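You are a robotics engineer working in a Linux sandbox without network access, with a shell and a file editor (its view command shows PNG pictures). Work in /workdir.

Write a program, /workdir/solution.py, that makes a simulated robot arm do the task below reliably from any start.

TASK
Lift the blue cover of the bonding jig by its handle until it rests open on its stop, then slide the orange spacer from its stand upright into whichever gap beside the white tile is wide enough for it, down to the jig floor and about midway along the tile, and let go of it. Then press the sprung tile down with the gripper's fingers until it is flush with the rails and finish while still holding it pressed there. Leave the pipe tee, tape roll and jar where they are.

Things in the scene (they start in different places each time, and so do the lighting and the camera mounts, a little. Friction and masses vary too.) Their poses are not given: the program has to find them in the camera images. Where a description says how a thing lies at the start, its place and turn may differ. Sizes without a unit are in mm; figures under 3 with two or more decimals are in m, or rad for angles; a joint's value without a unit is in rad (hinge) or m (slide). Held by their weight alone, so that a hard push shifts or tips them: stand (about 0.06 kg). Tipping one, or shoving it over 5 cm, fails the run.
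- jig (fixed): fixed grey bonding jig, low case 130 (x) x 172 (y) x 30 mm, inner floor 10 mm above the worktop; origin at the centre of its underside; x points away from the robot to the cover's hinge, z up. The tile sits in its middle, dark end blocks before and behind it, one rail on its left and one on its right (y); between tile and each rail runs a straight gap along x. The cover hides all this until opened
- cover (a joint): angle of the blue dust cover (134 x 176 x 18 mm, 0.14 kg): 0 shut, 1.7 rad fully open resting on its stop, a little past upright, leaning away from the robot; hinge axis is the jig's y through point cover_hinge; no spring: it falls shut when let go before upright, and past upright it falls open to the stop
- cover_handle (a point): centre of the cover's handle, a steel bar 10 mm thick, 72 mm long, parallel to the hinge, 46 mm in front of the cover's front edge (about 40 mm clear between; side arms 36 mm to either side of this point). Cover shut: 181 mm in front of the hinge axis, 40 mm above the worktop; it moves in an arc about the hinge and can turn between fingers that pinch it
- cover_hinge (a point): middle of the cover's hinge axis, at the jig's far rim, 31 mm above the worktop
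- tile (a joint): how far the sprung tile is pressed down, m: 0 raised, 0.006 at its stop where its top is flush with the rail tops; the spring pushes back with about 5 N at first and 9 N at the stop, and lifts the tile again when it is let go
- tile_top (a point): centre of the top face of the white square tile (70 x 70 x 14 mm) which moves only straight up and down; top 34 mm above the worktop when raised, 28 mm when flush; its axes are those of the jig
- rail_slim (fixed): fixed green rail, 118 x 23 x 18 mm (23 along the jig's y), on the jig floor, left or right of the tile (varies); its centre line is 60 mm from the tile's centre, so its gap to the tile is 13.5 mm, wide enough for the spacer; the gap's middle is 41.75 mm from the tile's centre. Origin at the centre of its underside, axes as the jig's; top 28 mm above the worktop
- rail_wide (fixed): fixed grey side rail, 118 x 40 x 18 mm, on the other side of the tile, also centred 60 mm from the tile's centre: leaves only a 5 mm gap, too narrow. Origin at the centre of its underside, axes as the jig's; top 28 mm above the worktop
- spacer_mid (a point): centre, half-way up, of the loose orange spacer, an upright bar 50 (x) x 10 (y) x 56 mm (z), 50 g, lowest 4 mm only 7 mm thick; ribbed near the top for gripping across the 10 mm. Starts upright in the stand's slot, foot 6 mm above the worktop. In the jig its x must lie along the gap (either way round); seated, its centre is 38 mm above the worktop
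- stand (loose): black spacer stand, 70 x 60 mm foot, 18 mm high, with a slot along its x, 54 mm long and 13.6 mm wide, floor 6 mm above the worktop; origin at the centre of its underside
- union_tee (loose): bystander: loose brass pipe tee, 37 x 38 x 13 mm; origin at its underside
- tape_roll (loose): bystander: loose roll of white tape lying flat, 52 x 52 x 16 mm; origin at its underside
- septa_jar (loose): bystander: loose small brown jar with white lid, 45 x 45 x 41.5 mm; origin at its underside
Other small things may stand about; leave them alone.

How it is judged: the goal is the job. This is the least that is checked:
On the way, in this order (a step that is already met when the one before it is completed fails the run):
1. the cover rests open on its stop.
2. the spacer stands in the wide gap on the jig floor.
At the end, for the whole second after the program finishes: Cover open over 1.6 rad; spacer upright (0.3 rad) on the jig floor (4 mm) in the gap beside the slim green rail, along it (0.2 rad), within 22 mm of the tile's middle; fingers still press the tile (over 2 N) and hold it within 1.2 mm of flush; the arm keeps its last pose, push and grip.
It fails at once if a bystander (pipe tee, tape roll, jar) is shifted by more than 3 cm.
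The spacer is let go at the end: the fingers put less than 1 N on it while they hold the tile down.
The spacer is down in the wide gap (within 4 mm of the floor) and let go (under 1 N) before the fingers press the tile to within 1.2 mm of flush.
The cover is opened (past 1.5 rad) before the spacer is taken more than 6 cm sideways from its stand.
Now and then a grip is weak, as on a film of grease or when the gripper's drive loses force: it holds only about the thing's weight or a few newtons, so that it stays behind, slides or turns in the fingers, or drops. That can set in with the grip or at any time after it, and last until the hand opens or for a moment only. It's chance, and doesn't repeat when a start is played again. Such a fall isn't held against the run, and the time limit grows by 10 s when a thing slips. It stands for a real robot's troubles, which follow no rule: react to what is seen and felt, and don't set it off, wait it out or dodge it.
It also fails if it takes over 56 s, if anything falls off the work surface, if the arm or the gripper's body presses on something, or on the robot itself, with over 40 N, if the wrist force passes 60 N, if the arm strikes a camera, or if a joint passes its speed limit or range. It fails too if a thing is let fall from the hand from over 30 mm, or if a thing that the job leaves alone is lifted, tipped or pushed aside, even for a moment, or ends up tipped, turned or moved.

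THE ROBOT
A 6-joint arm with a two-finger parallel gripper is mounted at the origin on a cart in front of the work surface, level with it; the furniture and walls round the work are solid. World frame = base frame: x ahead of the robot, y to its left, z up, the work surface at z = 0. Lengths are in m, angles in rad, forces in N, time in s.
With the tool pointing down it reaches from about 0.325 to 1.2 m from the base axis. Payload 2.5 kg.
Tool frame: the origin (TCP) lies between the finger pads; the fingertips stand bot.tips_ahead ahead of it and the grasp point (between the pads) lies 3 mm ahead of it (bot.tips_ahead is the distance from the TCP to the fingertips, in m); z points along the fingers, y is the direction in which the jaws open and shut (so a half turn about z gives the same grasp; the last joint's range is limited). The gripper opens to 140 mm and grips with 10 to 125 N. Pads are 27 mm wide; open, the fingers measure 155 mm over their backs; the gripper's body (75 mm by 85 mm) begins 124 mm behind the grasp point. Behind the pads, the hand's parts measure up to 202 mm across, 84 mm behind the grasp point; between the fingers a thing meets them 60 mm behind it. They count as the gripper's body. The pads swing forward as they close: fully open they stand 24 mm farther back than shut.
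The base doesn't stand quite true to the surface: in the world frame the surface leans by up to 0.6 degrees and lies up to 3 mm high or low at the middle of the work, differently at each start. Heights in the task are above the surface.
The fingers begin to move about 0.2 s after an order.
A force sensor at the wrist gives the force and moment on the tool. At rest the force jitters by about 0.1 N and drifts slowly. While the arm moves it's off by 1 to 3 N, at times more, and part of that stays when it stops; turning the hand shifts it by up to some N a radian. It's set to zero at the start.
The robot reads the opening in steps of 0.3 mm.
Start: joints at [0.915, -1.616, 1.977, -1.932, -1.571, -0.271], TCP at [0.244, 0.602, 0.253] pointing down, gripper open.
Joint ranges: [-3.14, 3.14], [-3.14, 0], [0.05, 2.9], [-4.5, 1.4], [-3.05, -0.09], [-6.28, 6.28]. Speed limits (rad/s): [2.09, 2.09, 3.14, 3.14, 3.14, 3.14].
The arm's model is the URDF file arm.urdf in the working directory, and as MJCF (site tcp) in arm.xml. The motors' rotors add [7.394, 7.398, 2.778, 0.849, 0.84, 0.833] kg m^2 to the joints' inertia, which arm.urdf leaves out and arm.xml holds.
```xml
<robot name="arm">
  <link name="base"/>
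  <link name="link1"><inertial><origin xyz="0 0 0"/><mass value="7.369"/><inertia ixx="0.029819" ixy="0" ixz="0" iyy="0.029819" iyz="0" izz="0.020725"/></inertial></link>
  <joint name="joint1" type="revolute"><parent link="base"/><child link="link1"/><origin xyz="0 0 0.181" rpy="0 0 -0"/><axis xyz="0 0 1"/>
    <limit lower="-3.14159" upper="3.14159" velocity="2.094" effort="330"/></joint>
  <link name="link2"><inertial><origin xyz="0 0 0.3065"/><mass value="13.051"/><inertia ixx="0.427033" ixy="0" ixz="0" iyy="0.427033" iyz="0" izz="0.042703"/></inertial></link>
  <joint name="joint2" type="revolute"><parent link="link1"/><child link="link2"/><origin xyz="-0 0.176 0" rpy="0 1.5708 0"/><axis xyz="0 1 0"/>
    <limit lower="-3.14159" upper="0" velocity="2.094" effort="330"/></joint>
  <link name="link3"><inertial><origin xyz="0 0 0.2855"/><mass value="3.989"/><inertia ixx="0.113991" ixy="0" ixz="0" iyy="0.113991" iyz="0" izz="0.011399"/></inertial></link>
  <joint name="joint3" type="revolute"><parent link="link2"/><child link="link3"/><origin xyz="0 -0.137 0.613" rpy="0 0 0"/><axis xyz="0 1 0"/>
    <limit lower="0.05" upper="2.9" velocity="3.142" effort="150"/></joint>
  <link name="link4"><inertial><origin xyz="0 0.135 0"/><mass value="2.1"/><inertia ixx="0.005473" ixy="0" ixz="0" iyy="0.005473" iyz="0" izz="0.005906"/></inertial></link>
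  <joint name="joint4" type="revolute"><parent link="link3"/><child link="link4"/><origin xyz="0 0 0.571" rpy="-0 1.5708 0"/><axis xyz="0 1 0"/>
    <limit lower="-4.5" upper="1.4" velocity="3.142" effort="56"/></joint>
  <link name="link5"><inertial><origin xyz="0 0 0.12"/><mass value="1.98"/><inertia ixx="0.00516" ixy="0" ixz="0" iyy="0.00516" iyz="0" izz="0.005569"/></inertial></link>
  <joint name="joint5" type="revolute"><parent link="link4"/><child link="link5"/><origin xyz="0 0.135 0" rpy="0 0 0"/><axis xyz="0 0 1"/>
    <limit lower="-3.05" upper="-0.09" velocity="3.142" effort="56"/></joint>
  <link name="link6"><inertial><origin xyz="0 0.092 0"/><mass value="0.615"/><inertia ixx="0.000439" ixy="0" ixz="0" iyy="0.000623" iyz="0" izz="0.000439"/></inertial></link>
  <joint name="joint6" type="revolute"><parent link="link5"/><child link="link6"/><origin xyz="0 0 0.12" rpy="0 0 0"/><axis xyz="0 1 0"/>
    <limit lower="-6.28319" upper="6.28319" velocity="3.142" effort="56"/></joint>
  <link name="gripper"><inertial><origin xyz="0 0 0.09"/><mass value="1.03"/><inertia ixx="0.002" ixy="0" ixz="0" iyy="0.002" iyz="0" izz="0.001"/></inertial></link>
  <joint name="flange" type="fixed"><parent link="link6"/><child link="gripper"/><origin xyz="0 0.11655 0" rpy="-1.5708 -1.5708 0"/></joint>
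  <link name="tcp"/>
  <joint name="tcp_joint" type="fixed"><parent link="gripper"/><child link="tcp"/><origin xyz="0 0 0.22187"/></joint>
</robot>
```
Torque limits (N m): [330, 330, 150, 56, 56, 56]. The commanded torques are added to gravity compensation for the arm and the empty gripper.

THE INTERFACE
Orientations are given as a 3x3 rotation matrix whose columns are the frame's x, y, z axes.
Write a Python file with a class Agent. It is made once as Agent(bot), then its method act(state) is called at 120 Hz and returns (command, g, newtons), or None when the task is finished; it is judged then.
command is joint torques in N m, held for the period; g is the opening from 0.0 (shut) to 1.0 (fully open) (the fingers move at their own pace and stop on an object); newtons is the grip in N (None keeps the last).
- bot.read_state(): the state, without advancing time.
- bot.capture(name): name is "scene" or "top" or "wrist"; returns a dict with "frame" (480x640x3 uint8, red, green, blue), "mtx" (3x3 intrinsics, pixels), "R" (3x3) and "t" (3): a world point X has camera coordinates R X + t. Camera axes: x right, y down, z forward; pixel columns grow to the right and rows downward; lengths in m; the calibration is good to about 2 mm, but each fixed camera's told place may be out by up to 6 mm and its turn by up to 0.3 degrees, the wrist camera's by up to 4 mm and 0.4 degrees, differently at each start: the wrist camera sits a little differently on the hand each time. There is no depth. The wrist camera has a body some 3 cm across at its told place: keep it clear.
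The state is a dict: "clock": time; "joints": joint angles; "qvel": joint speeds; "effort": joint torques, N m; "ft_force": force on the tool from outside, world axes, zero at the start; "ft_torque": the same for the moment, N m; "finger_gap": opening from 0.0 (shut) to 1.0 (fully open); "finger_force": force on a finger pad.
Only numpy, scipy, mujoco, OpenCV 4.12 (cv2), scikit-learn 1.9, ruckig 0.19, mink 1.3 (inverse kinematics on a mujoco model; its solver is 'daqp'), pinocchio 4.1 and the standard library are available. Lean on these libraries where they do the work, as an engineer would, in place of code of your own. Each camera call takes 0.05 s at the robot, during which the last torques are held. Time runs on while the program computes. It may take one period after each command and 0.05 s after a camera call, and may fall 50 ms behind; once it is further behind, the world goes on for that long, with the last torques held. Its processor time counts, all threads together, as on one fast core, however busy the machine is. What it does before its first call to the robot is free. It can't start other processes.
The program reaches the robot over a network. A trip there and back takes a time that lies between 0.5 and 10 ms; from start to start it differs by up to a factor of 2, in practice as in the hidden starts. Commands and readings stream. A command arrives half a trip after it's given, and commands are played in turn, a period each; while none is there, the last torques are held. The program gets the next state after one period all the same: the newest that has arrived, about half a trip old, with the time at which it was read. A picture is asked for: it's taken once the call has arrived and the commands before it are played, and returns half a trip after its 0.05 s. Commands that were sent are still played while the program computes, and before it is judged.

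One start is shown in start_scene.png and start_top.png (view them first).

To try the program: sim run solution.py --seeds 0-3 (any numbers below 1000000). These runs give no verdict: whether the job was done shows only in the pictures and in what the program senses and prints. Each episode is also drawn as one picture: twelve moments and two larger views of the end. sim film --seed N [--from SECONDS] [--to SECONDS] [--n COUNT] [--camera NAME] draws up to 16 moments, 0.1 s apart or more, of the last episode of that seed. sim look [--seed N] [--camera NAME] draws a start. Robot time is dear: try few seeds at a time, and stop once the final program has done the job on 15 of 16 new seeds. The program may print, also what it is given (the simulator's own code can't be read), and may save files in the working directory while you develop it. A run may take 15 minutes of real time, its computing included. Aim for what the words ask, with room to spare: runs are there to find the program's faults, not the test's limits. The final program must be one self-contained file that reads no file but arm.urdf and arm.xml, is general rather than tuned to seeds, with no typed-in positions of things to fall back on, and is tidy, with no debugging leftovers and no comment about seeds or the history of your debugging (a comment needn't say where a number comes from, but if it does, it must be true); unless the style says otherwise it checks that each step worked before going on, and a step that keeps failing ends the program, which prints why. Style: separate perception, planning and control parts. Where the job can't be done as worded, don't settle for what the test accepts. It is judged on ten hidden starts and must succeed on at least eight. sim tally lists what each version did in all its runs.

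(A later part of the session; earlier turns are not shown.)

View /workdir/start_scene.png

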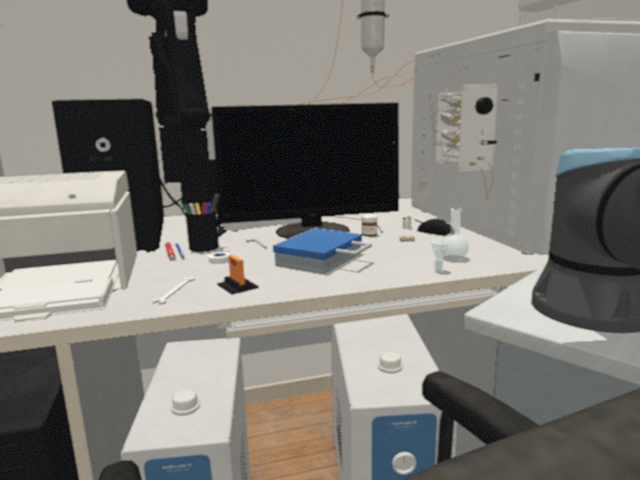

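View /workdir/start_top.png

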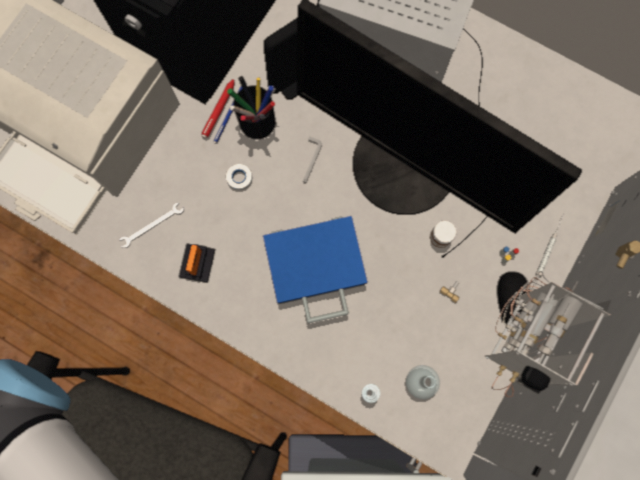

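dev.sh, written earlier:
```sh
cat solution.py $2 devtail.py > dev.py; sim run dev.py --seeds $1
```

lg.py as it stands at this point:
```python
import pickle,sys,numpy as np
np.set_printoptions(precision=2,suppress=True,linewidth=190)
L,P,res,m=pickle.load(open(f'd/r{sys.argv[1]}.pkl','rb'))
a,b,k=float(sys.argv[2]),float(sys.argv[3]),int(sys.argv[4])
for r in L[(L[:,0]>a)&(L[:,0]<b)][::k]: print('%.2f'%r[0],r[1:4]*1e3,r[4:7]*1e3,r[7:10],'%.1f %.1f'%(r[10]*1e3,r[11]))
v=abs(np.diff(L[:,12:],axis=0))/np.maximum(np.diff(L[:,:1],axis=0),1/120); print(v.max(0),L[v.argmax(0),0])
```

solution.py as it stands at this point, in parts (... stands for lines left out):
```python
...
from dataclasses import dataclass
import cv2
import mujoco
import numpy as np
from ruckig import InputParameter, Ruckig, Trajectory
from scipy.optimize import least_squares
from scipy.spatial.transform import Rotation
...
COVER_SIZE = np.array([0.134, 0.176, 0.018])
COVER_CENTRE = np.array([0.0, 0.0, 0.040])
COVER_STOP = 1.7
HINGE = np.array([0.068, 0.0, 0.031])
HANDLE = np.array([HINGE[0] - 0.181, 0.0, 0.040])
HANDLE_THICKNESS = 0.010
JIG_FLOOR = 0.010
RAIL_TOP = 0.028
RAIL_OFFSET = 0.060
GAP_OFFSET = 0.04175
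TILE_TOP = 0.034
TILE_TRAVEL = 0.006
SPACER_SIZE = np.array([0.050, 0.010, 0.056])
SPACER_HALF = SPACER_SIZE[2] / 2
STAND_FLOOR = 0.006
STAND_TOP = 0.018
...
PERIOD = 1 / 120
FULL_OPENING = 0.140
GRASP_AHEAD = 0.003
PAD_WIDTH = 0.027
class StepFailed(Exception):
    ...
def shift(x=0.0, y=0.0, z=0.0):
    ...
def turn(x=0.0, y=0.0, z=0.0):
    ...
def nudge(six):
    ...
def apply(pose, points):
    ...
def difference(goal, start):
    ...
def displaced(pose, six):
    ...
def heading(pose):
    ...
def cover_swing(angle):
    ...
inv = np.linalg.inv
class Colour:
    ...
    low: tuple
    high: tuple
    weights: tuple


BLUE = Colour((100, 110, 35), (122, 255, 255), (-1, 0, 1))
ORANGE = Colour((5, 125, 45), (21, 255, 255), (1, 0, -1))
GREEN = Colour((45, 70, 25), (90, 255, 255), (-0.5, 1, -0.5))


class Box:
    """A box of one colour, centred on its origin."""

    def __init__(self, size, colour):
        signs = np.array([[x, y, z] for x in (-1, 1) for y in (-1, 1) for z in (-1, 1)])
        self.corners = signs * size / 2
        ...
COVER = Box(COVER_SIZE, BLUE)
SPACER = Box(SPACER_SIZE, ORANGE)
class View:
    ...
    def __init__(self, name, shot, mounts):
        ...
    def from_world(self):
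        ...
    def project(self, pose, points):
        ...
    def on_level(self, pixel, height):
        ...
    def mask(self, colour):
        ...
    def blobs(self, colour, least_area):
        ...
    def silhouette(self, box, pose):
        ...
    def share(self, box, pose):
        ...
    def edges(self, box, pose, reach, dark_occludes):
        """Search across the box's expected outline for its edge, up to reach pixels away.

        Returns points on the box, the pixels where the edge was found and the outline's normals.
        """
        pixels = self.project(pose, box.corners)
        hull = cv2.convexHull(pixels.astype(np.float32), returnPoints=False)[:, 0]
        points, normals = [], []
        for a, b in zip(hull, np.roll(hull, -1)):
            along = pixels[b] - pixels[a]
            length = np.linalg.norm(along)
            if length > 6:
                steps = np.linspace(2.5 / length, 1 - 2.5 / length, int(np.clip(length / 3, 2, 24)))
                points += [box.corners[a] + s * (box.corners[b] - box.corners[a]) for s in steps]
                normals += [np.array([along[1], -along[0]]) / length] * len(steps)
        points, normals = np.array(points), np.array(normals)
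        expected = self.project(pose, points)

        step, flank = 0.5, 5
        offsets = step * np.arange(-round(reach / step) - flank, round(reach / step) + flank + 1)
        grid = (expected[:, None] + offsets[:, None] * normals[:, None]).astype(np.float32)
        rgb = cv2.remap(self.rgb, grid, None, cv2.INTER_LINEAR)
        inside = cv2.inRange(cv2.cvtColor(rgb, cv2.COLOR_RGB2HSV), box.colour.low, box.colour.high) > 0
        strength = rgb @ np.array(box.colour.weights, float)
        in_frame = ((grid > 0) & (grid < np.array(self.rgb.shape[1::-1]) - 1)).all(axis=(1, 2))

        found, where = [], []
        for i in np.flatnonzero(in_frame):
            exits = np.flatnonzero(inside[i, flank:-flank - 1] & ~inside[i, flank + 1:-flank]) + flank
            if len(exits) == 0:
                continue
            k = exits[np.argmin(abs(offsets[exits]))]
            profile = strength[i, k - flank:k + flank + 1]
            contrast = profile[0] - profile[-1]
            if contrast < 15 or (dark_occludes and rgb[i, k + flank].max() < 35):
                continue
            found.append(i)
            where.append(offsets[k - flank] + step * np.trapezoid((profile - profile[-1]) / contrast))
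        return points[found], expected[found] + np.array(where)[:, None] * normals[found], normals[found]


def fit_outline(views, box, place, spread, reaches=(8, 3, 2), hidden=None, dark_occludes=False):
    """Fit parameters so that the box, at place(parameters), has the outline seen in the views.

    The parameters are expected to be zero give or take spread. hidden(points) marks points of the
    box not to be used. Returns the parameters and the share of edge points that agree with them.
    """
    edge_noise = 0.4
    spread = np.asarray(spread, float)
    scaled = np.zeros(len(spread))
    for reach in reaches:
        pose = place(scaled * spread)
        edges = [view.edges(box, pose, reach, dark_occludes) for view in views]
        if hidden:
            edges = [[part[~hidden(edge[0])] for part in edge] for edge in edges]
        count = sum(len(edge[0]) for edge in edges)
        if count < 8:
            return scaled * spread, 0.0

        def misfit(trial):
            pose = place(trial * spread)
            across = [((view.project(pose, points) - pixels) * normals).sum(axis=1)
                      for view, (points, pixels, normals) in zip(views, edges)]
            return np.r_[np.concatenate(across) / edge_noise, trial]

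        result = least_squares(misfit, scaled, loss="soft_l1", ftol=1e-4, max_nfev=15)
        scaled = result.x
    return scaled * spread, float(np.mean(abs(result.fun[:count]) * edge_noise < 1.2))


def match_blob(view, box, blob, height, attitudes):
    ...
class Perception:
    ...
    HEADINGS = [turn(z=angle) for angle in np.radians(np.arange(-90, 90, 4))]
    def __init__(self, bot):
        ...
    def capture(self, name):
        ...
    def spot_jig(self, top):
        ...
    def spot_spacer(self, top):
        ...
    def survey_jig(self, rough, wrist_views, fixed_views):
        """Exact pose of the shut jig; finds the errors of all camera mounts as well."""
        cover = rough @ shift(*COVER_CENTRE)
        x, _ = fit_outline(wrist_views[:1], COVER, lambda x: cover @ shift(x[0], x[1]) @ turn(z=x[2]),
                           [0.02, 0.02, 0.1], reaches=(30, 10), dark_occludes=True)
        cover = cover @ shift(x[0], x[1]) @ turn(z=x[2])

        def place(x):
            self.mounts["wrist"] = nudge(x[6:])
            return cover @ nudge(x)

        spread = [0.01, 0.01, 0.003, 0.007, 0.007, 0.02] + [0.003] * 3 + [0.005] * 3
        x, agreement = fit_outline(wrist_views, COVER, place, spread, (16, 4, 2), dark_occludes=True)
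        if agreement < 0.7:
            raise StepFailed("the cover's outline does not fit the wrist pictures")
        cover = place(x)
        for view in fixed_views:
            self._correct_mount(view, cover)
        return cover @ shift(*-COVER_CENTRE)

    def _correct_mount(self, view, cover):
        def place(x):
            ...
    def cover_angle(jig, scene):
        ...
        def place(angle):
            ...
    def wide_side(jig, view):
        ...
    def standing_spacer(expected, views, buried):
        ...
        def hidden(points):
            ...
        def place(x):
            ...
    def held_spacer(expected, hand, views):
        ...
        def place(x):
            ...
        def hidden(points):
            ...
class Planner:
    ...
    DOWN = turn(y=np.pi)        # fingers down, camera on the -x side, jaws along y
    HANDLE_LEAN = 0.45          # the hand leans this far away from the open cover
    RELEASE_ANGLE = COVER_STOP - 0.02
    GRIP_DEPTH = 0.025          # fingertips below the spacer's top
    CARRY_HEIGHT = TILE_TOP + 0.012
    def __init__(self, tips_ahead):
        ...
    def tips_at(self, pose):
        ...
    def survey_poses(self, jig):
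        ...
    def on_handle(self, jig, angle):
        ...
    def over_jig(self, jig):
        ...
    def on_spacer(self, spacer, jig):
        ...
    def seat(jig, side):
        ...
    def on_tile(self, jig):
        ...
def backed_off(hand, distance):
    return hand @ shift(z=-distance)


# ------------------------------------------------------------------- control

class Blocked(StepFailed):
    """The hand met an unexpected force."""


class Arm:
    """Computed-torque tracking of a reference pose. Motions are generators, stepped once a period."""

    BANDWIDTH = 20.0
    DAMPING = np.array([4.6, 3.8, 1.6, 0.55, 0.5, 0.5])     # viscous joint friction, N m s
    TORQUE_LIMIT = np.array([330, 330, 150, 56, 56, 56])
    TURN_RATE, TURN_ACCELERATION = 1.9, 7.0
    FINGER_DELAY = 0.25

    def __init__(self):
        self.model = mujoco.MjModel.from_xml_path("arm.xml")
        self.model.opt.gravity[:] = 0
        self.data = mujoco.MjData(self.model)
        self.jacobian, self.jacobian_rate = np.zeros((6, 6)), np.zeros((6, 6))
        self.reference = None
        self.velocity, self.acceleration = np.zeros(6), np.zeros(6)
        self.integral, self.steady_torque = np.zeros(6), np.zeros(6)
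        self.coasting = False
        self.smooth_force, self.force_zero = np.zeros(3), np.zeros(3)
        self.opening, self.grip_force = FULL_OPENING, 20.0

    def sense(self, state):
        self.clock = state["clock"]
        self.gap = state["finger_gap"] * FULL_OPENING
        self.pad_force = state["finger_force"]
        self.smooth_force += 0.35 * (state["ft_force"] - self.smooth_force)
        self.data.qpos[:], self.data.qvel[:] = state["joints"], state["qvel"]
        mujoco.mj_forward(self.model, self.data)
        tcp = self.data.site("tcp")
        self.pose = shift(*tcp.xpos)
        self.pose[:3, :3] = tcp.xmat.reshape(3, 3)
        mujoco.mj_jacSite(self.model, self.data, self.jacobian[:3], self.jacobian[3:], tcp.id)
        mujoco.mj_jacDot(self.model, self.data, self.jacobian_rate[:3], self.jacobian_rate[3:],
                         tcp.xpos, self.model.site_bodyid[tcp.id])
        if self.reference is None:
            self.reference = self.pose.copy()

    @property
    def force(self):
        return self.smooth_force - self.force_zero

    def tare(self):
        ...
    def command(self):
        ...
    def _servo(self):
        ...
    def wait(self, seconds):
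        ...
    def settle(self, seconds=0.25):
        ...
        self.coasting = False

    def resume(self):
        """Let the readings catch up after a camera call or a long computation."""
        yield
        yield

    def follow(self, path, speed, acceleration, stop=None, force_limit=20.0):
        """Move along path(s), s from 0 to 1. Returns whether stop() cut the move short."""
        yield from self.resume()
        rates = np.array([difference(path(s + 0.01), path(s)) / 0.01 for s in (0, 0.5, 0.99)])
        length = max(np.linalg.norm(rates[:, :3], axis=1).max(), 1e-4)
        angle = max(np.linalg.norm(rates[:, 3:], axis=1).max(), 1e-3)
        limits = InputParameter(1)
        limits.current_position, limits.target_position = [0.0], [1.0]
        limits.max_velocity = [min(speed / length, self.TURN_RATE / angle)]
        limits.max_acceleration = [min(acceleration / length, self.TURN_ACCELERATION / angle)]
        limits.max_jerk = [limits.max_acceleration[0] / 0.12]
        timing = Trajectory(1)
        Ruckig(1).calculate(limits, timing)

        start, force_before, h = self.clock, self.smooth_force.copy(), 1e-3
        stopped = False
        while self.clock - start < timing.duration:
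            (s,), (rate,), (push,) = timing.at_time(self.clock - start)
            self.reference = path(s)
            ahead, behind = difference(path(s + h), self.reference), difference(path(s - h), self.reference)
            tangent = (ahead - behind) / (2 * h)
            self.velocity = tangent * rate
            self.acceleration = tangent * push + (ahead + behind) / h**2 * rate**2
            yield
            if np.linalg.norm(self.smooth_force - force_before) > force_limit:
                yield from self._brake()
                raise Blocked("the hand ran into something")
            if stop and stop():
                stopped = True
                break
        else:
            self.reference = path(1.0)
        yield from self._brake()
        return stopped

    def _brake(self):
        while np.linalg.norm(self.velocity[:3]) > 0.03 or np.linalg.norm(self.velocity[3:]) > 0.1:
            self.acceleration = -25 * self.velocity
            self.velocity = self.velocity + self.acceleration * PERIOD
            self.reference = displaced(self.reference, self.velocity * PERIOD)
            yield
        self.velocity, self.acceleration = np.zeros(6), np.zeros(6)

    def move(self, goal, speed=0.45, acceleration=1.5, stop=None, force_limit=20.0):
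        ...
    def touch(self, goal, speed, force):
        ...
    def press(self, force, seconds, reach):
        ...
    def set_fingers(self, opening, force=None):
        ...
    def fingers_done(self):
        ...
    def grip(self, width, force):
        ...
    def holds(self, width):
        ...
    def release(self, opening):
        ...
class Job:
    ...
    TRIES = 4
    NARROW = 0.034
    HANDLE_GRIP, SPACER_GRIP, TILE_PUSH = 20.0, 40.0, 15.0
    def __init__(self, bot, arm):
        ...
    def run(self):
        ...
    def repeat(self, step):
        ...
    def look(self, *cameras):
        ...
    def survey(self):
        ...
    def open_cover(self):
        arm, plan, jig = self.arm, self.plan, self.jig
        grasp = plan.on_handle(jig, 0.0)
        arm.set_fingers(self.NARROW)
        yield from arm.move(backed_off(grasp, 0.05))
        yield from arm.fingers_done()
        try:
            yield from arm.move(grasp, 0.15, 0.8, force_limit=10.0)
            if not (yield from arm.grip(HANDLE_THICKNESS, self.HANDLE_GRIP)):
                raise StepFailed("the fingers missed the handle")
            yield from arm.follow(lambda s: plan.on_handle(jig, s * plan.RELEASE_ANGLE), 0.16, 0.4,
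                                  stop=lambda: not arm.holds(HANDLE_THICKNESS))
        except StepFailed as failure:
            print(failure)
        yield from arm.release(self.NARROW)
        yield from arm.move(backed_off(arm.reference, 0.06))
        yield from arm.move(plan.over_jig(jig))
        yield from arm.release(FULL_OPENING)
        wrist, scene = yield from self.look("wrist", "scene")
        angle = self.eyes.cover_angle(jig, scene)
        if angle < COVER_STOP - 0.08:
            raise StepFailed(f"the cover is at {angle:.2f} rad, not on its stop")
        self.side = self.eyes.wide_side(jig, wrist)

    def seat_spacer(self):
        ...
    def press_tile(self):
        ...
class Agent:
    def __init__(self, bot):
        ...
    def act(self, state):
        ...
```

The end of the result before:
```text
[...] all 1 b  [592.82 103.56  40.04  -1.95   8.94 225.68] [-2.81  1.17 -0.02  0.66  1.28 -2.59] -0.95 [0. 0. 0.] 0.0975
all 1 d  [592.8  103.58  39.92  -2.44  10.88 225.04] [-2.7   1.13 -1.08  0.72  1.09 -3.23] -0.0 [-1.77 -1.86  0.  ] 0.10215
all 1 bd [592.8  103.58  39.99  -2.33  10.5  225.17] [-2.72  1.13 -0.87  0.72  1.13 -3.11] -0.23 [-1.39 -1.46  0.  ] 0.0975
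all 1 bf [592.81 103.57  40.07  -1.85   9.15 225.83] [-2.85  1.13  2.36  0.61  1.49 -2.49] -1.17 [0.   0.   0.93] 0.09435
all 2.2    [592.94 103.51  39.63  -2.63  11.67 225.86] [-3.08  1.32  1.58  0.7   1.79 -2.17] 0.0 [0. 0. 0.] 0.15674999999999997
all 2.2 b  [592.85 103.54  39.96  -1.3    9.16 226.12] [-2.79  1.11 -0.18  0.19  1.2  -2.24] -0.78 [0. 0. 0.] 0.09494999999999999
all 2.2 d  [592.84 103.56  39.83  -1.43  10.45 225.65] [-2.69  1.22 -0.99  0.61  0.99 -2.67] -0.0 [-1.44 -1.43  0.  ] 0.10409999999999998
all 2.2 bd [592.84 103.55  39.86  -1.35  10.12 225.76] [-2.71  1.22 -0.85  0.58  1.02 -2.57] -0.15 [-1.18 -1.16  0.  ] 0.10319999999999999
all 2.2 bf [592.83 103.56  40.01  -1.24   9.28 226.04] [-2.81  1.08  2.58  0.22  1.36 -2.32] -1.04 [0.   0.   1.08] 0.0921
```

```bash
cd /workdir; cat > ed.py <<'E'
def rep(a,b,f='solution.py'):
    s=open(f).read(); assert s.count(a)==1,(s.count(a),a); open(f,'w').write(s.replace(a,b))
def between(a,b,new,f='solution.py'):
    s=open(f).read(); assert s.count(a)==1,a; i=s.index(a); j=s.index(b,i); open(f,'w').write(s[:i]+new+s[j:])
E
cat > e1.py <<'E'
from ed import *
rep('''        strength = rgb @ np.array(box.colour.weights, float)
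''','''        strength = (rgb / 255) ** GAMMA @ np.array(box.colour.weights, float)
''')
rep("contrast < 15 or","contrast < 0.02 or")
rep('''GREEN = Colour((45, 70, 25), (90, 255, 255), (-0.5, 1, -0.5))
''','''GREEN = Colour((45, 70, 25), (90, 255, 255), (-0.5, 1, -0.5))
GAMMA = 2.2
''')
rep('''    edge_noise = 0.4
    spread = np.asarray(spread, float)
''','''    edge_noise = 0.3
    spread = np.r_[spread, 0.5]     # the last parameter is how far inside the true edge one is found
''')
rep("            return scaled * spread, 0.0","            return (scaled * spread)[:-1], 0.0")
rep("np.r_[np.concatenate(across) / edge_noise, trial]","np.r_[(np.concatenate(across) - trial[-1] * spread[-1]) / edge_noise, trial]")
rep("    return scaled * spread, float","    return (scaled * spread)[:-1], float")
rep("[0.01, 0.01, 0.003, 0.007, 0.007, 0.02]","[0.01, 0.01, 0.003, 0.005, 0.005, 0.02]")
rep("cover @ nudge(x)\n","cover @ nudge(x[:6])\n")
rep('''    TURN_RATE, TURN_ACCELERATION = 1.9, 7.0
''','''    JOINT_SPEED = 0.7 * np.array([2.09, 2.09, 3.14, 3.14, 3.14, 3.14])
    JOINT_ACCELERATION = np.array([4, 4, 5, 8, 8, 9])
''')
rep("        self.data = mujoco.MjData(self.model)\n","        self.data, self.preview = mujoco.MjData(self.model), mujoco.MjData(self.model)\n")
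between("        mujoco.mj_forward(self.model, self.data)","        if self.reference is None",'''        self.pose, self.jacobian = self._kinematics(self.data)
        mujoco.mj_jacDot(self.model, self.data, self.jacobian_rate[:3], self.jacobian_rate[3:],
                         self.pose[:3, 3].copy(), self.model.body("gripper").id)
''')
rep("        self.jacobian, self.jacobian_rate = np.zeros((6, 6)), np.zeros((6, 6))\n","        self.jacobian_rate = np.zeros((6, 6))\n")
rep('''    @property
    def force(self):''','''    def _kinematics(self, data):
        mujoco.mj_forward(self.model, data)
        tcp = data.site("tcp")
        pose, jacobian = shift(*tcp.xpos), np.zeros((6, 6))
        pose[:3, :3] = tcp.xmat.reshape(3, 3)
        mujoco.mj_jacSite(self.model, data, jacobian[:3], jacobian[3:], tcp.id)
        return pose, jacobian

    @property
    def force(self):''')
between("    def follow(self","    def _brake",'''    def _timing(self, path, speed, acceleration, samples=12):
        """Jerk-limited progress along a path, within the limits of the hand and of every joint."""
        poses = [path(s) for s in np.linspace(0, 1, samples + 1)]
        self.preview.qpos[:] = self.data.qpos
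        joints = []
        for goal in poses:
            for _ in range(2):
                pose, jacobian = self._kinematics(self.preview)
                self.preview.qpos += np.linalg.solve(jacobian, difference(goal, pose))
            joints.append(self.preview.qpos.copy())
        low, high = self.model.jnt_range.T
        if (joints < low + 0.05).any() or (joints > high - 0.05).any():
            raise StepFailed("the move leaves the range of a joint")
        turns = abs(np.diff(joints, axis=0)).max(axis=0) * samples + 1e-4
        length = np.linalg.norm(np.diff(poses, axis=0)[:, :3, 3], axis=1).max() * samples + 1e-5

        limits = InputParameter(1)
        limits.current_position, limits.target_position = [0.0], [1.0]
        limits.max_velocity = [min(speed / length, *(self.JOINT_SPEED / turns))]
        limits.max_acceleration = [min(acceleration / length, *(self.JOINT_ACCELERATION / turns))]
        limits.max_jerk = [limits.max_acceleration[0] / 0.12]
        timing = Trajectory(1)
        Ruckig(1).calculate(limits, timing)
        return timing

    def follow(self, path, speed, acceleration, stop=None, force_limit=20.0, give=0.0):
        """Move along path(s), s from 0 to 1. Returns whether stop() cut the move short.

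        The path yields to forces of more than a few newtons at the rate give, in m/s per N.
        """
        yield from self.resume()
        timing = self._timing(path, speed, acceleration)
        start, force_before, h = self.clock, self.smooth_force.copy(), 1e-3
        offset, stopped, elapsed = np.zeros(3), False, 0.0
        while elapsed < timing.duration and not stopped:
            elapsed = min(self.clock - start, timing.duration)
            (s,), (rate,), (push,) = timing.at_time(elapsed)
            here = path(s)
            ahead, behind = difference(path(s + h), here), difference(path(s - h), here)
            tangent = (ahead - behind) / (2 * h)
            offset += give * PERIOD * self.force * max(0.0, 1 - 3.0 / (np.linalg.norm(self.force) + 1e-9))
            self.reference = shift(*offset) @ here
            self.velocity = tangent * rate
            self.acceleration = tangent * push + (ahead + behind) / h**2 * rate**2
            yield
            if np.linalg.norm(self.smooth_force - force_before) > force_limit:
                yield from self._brake()
                raise Blocked("the hand ran into something")
            stopped = bool(stop and stop())
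        yield from self._brake()
        return stopped

''')
rep("stop=lambda: not arm.holds(HANDLE_THICKNESS))","stop=lambda: not arm.holds(HANDLE_THICKNESS), give=0.002)")
rep('''            if not (yield from arm.grip(HANDLE_T''','''            yield from arm.wait(0.1)
            arm.tare()
            if not (yield from arm.grip(HANDLE_T''')
rep("    TRIES = 4","    TRIES = 1")
E
python e1.py; sh dev.sh 1
```

```text
seed 1: ran (25.3 s)
  peaks (forces smoothed over 0.04 s; joint_speed as a share of its limit): {'wrist_N': 21.22, 'joint_speed': 0.7}
  printed:
      [5.0] survey_jig [592.5 103.6  -0.6  -0.8   9.5 227.1] agree 1.00 cpu 0.15
      [5.0] spot_spacer [ 557.9  291.5   34.     0.     0.  -733. ] agree 1.00 cpu 0.01
      [12.4] cover_angle 1.6689189969267613 agree 0.90 cpu 0.02
      [12.4] wide_side 1 agree 0.90 cpu 0.00
      [13.7] standing_spacer [ -2.3   2.5   5.2  24.8 136.8 -13.5] agree 1.00 cpu 0.06
      [16.1] held_spacer [  3.5   0.   -4.4  -0.  -23.8   0. ] agree 0.96 cpu 0.02
      [17.6] held_spacer [  3.8  -0.   -5.1  -0.  -20.8   0. ] agree 0.96 cpu 0.02
    early
    True [-0.0005 -0.0002 -0.0058]
      [20.0] standing_spacer [   4.9   -0.4    2.   -24.3 -108.1    1.4] agree 1.00 cpu 0.06
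    [-0. -0.  0.] [-0.     -0.      0.0059] [-5.5312  0.7152 15.1186]
    Done after 24.0 s.
    log 3
seed 1 drawn, picture: /workdir/pics/film_4_1.png
1 run
```

View /workdir/pics/film_4_1.png

```bash
cd /workdir; python lg.py 3 6.6 9.8 12; echo; python lg.py 3 14.6 15.8 8; echo; python lg.py 3 17.8 19.3 4; echo;  python lg.py 3 21.3 25 12
cat > ov.py <<'E'
import pickle,sys;from solution import *
L,P,res,m=pickle.load(open(f'd/r{sys.argv[1]}.pkl','rb'))
rows=[]
for name,n,r in res:
    if 'spacer' not in name or name=='spot_spacer' or r is None: continue
    t=[]
    for p in P[n-2:n]:
        v=View(p[0],p[1],m); px=v.project(r,SPACER.corners); h={'wrist':75,'scene':30,'top':30}[p[0]]; k=450/(2*h)
        c=px.mean(0); A=np.array([[k,0,225-k*c[0]],[0,k,225-k*c[1]]]); im=cv2.warpAffine(v.rgb[...,::-1].copy(),A,(450,450),flags=cv2.INTER_CUBIC)
        im=(255*(im/255)**.7).astype('u1')
        q=(px@A[:,:2].T+A[:,2]).astype(int)
        for i in range(8):
            for b in(1,2,4):
                if not i&b: cv2.line(im,tuple(map(int,q[i])),tuple(map(int,q[i|b])),(0,255,0),1)
        cv2.putText(im,f'{name} {p[3]:.1f}',(5,20),0,.6,(0,255,255),2); t.append(im)
    rows.append(np.vstack(t))
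cv2.imwrite('m.png',np.hstack(rows[-5:] if len(sys.argv)<3 else rows[int(sys.argv[2]):][:5]))
E
python ov.py 3
```

View /workdir/m.png

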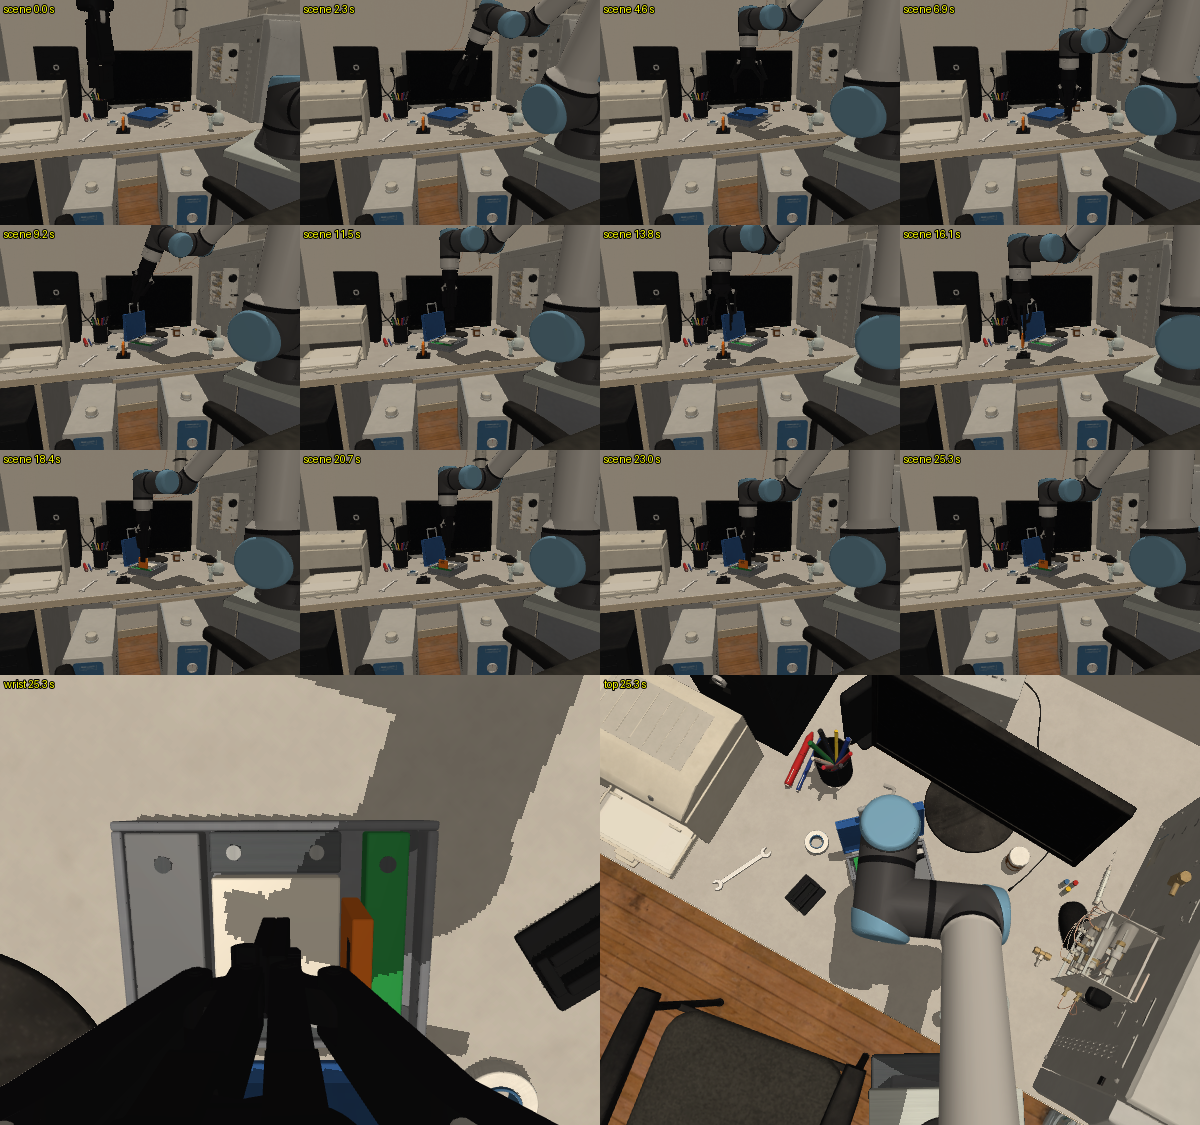

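```text
6.61 [482.84  78.2   43.47] [0.01 0.01 0.01] [ 1.11  1.58 -0.1 ] 34.1 0.0
6.71 [482.84  78.2   43.45] [0.01 0.01 0.03] [0.98 1.54 0.1 ] 34.1 0.0
6.81 [482.83  78.22  43.44] [ 0.02 -0.    0.03] [ 1.18  1.68 -0.03] 20.0 0.0
6.91 [483.58  78.44  43.79] [-0.73 -0.23 -0.31] [ 6.3   1.44 -2.47] 8.6 24.3
7.01 [483.66  78.39  43.82] [-0.74 -0.16 -0.34] [ 4.88  2.5  -1.44] 8.6 24.3
7.11 [483.7   78.4   44.97] [-0.47 -0.09 -0.31] [ 4.57  3.11 -1.97] 8.6 24.3
7.21 [483.96  78.47  49.62] [-0.13  0.01 -0.21] [ 4.48  2.11 -3.66] 8.6 24.2
7.31 [484.89  78.68  58.07] [ 0.25  0.03 -0.08] [ 3.23  1.01 -3.14] 8.6 24.2
7.41 [486.86  79.12  70.27] [0.52 0.08 0.36] [ 2.22  0.57 -2.85] 8.6 23.9
7.51 [490.29  79.89  85.09] [0.91 0.19 0.67] [-0.16 -0.27 -0.94] 8.6 23.8
7.61 [494.95  80.96  99.88] [1.37 0.29 0.92] [-3.71 -0.06 -0.98] 8.6 23.7
7.71 [500.75  82.26 114.24] [1.36 0.22 1.16] [-6.1  -0.3   1.96] 8.6 23.7
7.81 [507.79  83.85 128.47] [0.95 0.1  1.23] [-7.93  0.73  3.79] 8.6 23.5
7.91 [516.32  85.8  142.66] [0.29 0.11 0.54] [-5.99 -0.26  2.85] 8.6 23.2
8.01 [525.98  88.01 155.91] [-0.16  0.08 -0.03] [-6.82  0.84  3.89] 8.6 23.0
8.11 [536.44  90.44 167.95] [-0.46  0.14 -0.35] [-4.74  0.32  3.94] 8.6 22.8
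8.21 [547.77  93.02 178.86] [-0.56  0.14 -0.53] [-5.41  1.13  4.2 ] 8.6 22.7
8.31 [559.82  95.8  188.68] [-0.75  0.15 -0.52] [-5.41  0.73  5.6 ] 8.6 22.4
8.41 [572.5   98.74 197.25] [-0.6   0.11 -0.55] [-2.91 -0.76  5.89] 8.6 22.2
8.51 [586.04 101.84 204.75] [-0.56  0.07 -0.72] [-1.88  0.    3.49] 8.6 21.8
8.61 [599.95 105.07 210.15] [-0.05  0.14 -0.59] [-1.77  0.71  1.47] 8.6 21.8
8.71 [614.71 108.48 214.05] [ 0.11  0.13 -0.41] [-1.42 -0.75  2.26] 8.6 22.0
8.81 [630.   112.01 216.62] [ 0.06  0.05 -0.29] [-0.56 -1.01  2.57] 8.6 22.3
8.91 [645.44 115.56 217.82] [-0.01 -0.05 -0.16] [-2.3  -0.41  1.35] 8.6 22.5
9.01 [659.67 118.85 217.69] [-0.03 -0.08 -0.14] [-1.05  0.02  1.16] 8.6 22.7
9.11 [670.33 121.3  216.81] [ 0.03 -0.07 -0.14] [-0.78 -0.14  2.39] 8.6 22.9
9.21 [677.15 122.87 215.92] [ 0.   -0.08 -0.14] [-0.18  0.46  2.98] 8.6 23.0
9.31 [680.11 123.55 215.43] [ 0.   -0.08 -0.14] [-0.49  0.75  2.1 ] 8.6 23.1
9.41 [680.46 123.64 215.39] [-0.01 -0.09 -0.13] [-0.94  0.6   2.6 ] 8.6 23.1
9.51 [680.48 123.64 215.37] [-0.04 -0.09 -0.11] [-1.    0.67  2.61] 8.6 23.1
9.61 [680.51 123.64 215.37] [-0.06 -0.1  -0.11] [-0.95  0.85  2.78] 8.6 23.1
9.71 [680.4  123.82 215.13] [ 0.04 -0.27  0.12] [0.   1.56 1.08] 31.0 0.0
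[1.02 0.92 0.85 0.9  0.62 2.2 ] [1.77 2.92 2.95 2.95 1.87 1.7 ]

14.61 [558.3  294.55  64.54] [-0.01  0.01 -0.07] [ 1.44  3.58 -0.66] 34.1 0.0
14.68 [558.33 294.57  64.31] [-0.04  0.   -0.14] [ 1.32  3.44 -0.01] 34.1 0.0
14.74 [558.31 294.6   64.26] [-0.02 -0.02 -0.1 ] [1.23 3.33 0.14] 34.1 0.0
14.81 [558.27 294.59  64.18] [ 0.02 -0.01 -0.01] [ 1.3   3.38 -0.1 ] 34.1 0.0
14.88 [558.3  294.58  64.16] [-0.01 -0.01  0.  ] [ 1.27  3.41 -0.04] 34.1 0.0
14.94 [558.28 294.56  64.13] [0.01 0.01 0.03] [ 1.16  3.51 -0.03] 22.1 0.0
15.01 [558.48 294.63  64.34] [-0.19 -0.06 -0.17] [1.92 3.16 2.04] 8.0 40.0
15.07 [558.44 294.65  64.3 ] [-0.15 -0.08 -0.14] [1.26 3.26 0.04] 8.0 40.0
15.14 [558.45 294.64  64.31] [-0.16 -0.07 -0.13] [1.23 3.35 1.05] 8.0 40.1
15.21 [558.26 294.58  64.64] [ 0.04 -0.01  0.06] [ 0.98  3.01 -1.66] 8.0 39.9
15.28 [558.1  294.52  66.67] [0.22 0.06 0.21] [ 0.88  3.84 -1.95] 8.0 39.9
15.34 [558.1  294.52  71.06] [0.26 0.07 0.2 ] [ 1.19  2.8  -1.95] 8.0 39.9
15.41 [558.23 294.54  77.26] [0.19 0.05 0.08] [ 1.81  3.24 -0.26] 8.0 39.9
15.47 [558.36 294.57  83.94] [0.11 0.04 0.05] [ 1.28  2.74 -0.14] 8.0 39.9
15.54 [558.47 294.58  90.59] [0.07 0.04 0.05] [ 0.68  3.4  -0.52] 8.0 39.9
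15.61 [558.57 294.61  96.76] [0.03 0.02 0.02] [ 0.91  3.18 -0.52] 8.0 39.9
15.68 [558.63 294.64 101.26] [0.   0.01 0.01] [ 0.77  3.68 -0.1 ] 8.0 39.9
15.74 [558.66 294.64 103.51] [0.   0.   0.05] [ 1.06  3.81 -0.39] 8.0 39.9
[1.02 0.92 0.85 0.9  0.62 2.2 ] [1.77 2.92 2.95 2.95 1.87 1.7 ]

17.81 [584.04 144.46  97.97] [ 0.02 -0.02  0.01] [-0.79  5.38 -0.14] 8.0 39.9
17.84 [584.05 144.43  97.36] [ 0.    0.01 -0.  ] [-0.58  5.64 -0.  ] 8.0 39.9
17.88 [584.05 144.42  96.48] [-0.01  0.02  0.01] [-0.33  5.37 -0.14] 8.0 39.9
17.91 [584.03 144.41  95.47] [0.01 0.03 0.04] [-0.58  5.49 -0.8 ] 8.0 39.9
17.94 [584.02 144.41  94.48] [0.   0.02 0.03] [-0.35  5.53 -0.67] 8.0 39.9
17.98 [584.03 144.4   93.49] [-0.01  0.03  0.02] [-0.84  5.32 -0.54] 8.0 39.9
18.01 [584.02 144.41  92.51] [-0.01  0.02 -0.  ] [-1.02  5.32 -0.74] 8.0 39.9
18.04 [584.03 144.41  91.52] [-0.03  0.02 -0.01] [-0.69  5.75 -0.74] 8.0 39.9
18.07 [584.01 144.42  90.53] [-0.03  0.01 -0.02] [-0.42  5.76 -0.18] 8.0 39.9
18.11 [583.99 144.41  89.53] [-0.01  0.01 -0.02] [-0.29  5.46 -0.56] 8.0 39.9
18.14 [583.98 144.4   88.53] [-0.01  0.02 -0.02] [-0.52  5.23 -0.59] 8.0 39.9
18.18 [583.97 144.4   87.54] [-0.01  0.02 -0.03] [-0.58  5.28 -0.29] 8.0 39.9
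18.21 [583.95 144.42  86.52] [ 0.    0.   -0.01] [-0.59  5.37 -0.55] 8.0 39.9
18.24 [583.95 144.41  85.54] [-0.01  0.   -0.04] [-0.42  5.44 -0.03] 8.0 39.9
18.27 [583.93 144.41  84.53] [-0.   -0.   -0.02] [-0.34  5.51 -0.37] 8.0 39.9
18.31 [583.92 144.41  83.51] [0.01 0.   0.  ] [-0.46  5.45 -0.88] 8.0 39.9
18.34 [583.9  144.41  82.49] [0.02 0.   0.02] [-0.46  5.44 -0.36] 8.0 39.9
18.38 [583.89 144.4   81.5 ] [0.01 0.01 0.01] [-0.54  5.12 -0.35] 8.0 39.9
18.41 [583.89 144.41  80.51] [ 0.01 -0.    0.01] [-0.27  4.96 -0.52] 8.0 39.9
18.44 [583.88 144.41  79.51] [ 0. -0.  0.] [-0.87  5.54 -0.22] 8.0 39.9
18.48 [583.88 144.4   78.51] [-0.    0.01  0.01] [-0.88  5.22 -0.22] 8.0 39.9
18.51 [583.87 144.4   77.5 ] [-0.    0.    0.01] [-1.04  5.39 -0.52] 8.0 39.9
18.54 [583.85 144.4   76.5 ] [ 0.01 -0.    0.01] [-1.23  5.19 -0.11] 8.0 39.9
18.57 [583.85 144.41  75.51] [-0.   -0.01  0.  ] [-1.13  5.24 -0.7 ] 8.0 39.9
18.61 [583.83 144.41  74.5 ] [ 0.   -0.01  0.01] [-0.72  5.66 -0.52] 8.0 39.9
18.64 [583.84 144.4   73.51] [-0.01 -0.    0.  ] [-0.49  5.04 -0.13] 8.0 39.9
18.68 [583.83 144.39  72.51] [-0.01 -0.   -0.  ] [-0.39  4.78 -0.47] 8.0 39.9
18.71 [583.83 144.39  71.52] [-0.02  0.   -0.01] [-0.62  4.71 -0.55] 8.0 39.9
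18.74 [583.81 144.36  70.53] [-0.01  0.02 -0.02] [-1.04  4.87 -0.38] 8.0 39.9
18.77 [583.81 144.37  69.52] [-0.01  0.01 -0.01] [-1.09  5.63 -0.48] 8.0 39.9
18.81 [583.8  144.37  68.52] [-0.02  0.02  0.  ] [-0.62  5.25 -0.69] 8.0 39.9
18.84 [584.17 144.32  68.15] [-0.39  0.06  0.13] [-0.13  5.86  8.1 ] 8.0 40.6
18.88 [584.38 144.3   68.31] [-0.6   0.09 -0.02] [-0.3   5.33  0.21] 8.0 39.9
18.91 [584.24 144.32  68.36] [-0.46  0.06 -0.07] [-0.5   4.95 -0.36] 8.0 39.9
18.94 [584.03 144.36  68.36] [-0.25  0.02 -0.08] [-0.73  5.05 -0.39] 8.0 39.9
18.98 [583.85 144.4   68.35] [-0.07 -0.01 -0.07] [-0.72  5.25 -0.45] 8.0 39.9
19.01 [583.71 144.4   68.32] [ 0.07 -0.02 -0.04] [-0.82  5.   -0.6 ] 8.0 39.9
19.04 [583.62 144.41  68.3 ] [ 0.16 -0.03 -0.02] [-0.89  4.95 -0.68] 8.0 39.9
19.07 [583.6 144.4  68.3] [ 0.18 -0.02 -0.01] [-0.86  4.97 -0.15] 12.0 0.0
19.11 [583.63 144.4   68.33] [ 0.15 -0.02 -0.05] [-0.76  4.97 -0.09] 20.0 0.0
19.14 [583.68 144.4   68.35] [ 0.1  -0.02 -0.07] [-0.67  4.84  0.08] 25.2 0.0
19.18 [583.72 144.4   68.37] [ 0.06 -0.02 -0.08] [-0.76  5.04 -0.02] 25.8 0.0
19.21 [583.73 144.41  68.5 ] [ 0.05 -0.02 -0.05] [-0.84  4.92 -0.54] 26.1 0.0
19.24 [583.74 144.4   69.1 ] [ 0.05 -0.01 -0.01] [-0.33  5.01 -1.07] 26.1 0.0
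19.27 [583.75 144.39  70.48] [ 0.05 -0.    0.01] [ 0.05  5.03 -1.72] 26.1 0.0
[1.02 0.92 0.85 0.9  0.62 2.2 ] [1.77 2.92 2.95 2.95 1.87 1.7 ]

21.31 [593.12 103.69  60.49] [-0.01  0.   -0.09] [-0.5   5.28 -0.02] 0.0 0.0
21.41 [593.08 103.7   60.4 ] [ 0.03 -0.01  0.  ] [-0.57  5.24 -0.01] 0.0 0.0
21.51 [593.11 103.71  60.2 ] [-0.01 -0.02 -0.03] [-0.72  5.32  0.11] 0.0 0.0
21.61 [593.08 103.68  59.16] [0.01 0.01 0.04] [-0.74  5.05  0.23] 0.0 0.0
21.71 [593.08 103.69  58.19] [ 0.   -0.01  0.  ] [-0.87  5.26  0.44] 0.0 0.0
21.81 [593.09 103.7   57.21] [-0.02 -0.01 -0.01] [-0.68  5.37  0.38] 0.0 0.0
21.91 [593.08 103.68  56.22] [-0.02  0.   -0.02] [-1.11  5.08  0.19] 0.0 0.0
22.01 [593.09 103.68  55.28] [-0.03  0.   -0.11] [-2.78  5.55  3.31] 0.0 2.0
22.11 [593.09 103.68  54.96] [-0.04 -0.   -1.  ] [-2.5   5.61  4.38] 0.0 2.1
22.21 [593.09 103.67  53.79] [-0.05  0.   -1.02] [-2.7   5.45  5.12] 0.0 2.6
22.31 [593.08 103.67  52.32] [-0.06  0.   -0.68] [-3.13  5.35  6.16] 0.0 3.1
22.41 [593.06 103.68  50.96] [-0.04 -0.   -0.34] [-3.73  5.5   7.02] 0.0 3.5
22.51 [593.06 103.66  49.87] [-0.06  0.01 -0.15] [-4.07  5.32  8.13] 0.0 3.9
22.61 [593.13 103.65  49.41] [-0.12  0.02  0.13] [-8.99  6.42 19.17] 0.0 9.4
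22.71 [593.09 103.66  49.43] [-0.09  0.01  0.09] [-6.69  5.97 14.15] 0.0 7.0
22.81 [593.1  103.67  49.43] [-0.1   0.    0.02] [-6.81  6.01 14.9 ] 0.0 7.3
22.91 [593.09 103.66  49.43] [-0.09  0.01  0.01] [-6.69  6.04 15.04] 0.0 7.3
23.01 [593.09 103.65  49.41] [-0.08  0.02  0.  ] [-6.85  6.03 15.5 ] 0.0 7.6
23.11 [593.09 103.65  49.43] [-0.09  0.02 -0.02] [-6.63  6.11 14.58] 0.0 7.2
23.21 [593.09 103.66  49.42] [-0.08  0.01 -0.04] [-6.53  6.03 15.15] 0.0 7.4
23.31 [593.09 103.66  49.43] [-0.09  0.01 -0.03] [-6.5   5.89 15.22] 0.0 7.5
23.41 [593.09 103.65  49.43] [-0.09  0.02 -0.05] [-6.56  5.86 15.11] 0.0 7.3
23.51 [593.1  103.65  49.44] [-0.1   0.02 -0.05] [-6.38  5.94 15.16] 0.0 7.4
23.61 [593.09 103.65  49.42] [-0.08  0.02 -0.03] [-6.31  6.05 14.91] 0.0 7.3
23.71 [593.09 103.66  49.43] [-0.09  0.01 -0.05] [-6.27  5.94 15.22] 0.0 7.5
23.81 [593.09 103.66  49.43] [-0.09  0.01 -0.04] [-6.29  5.88 15.66] 0.0 7.7
23.91 [593.08 103.66  49.43] [-0.08  0.01 -0.04] [-5.97  5.92 14.7 ] 0.0 7.2
[1.02 0.92 0.85 0.9  0.62 2.2 ] [1.77 2.92 2.95 2.95 1.87 1.7 ]
```

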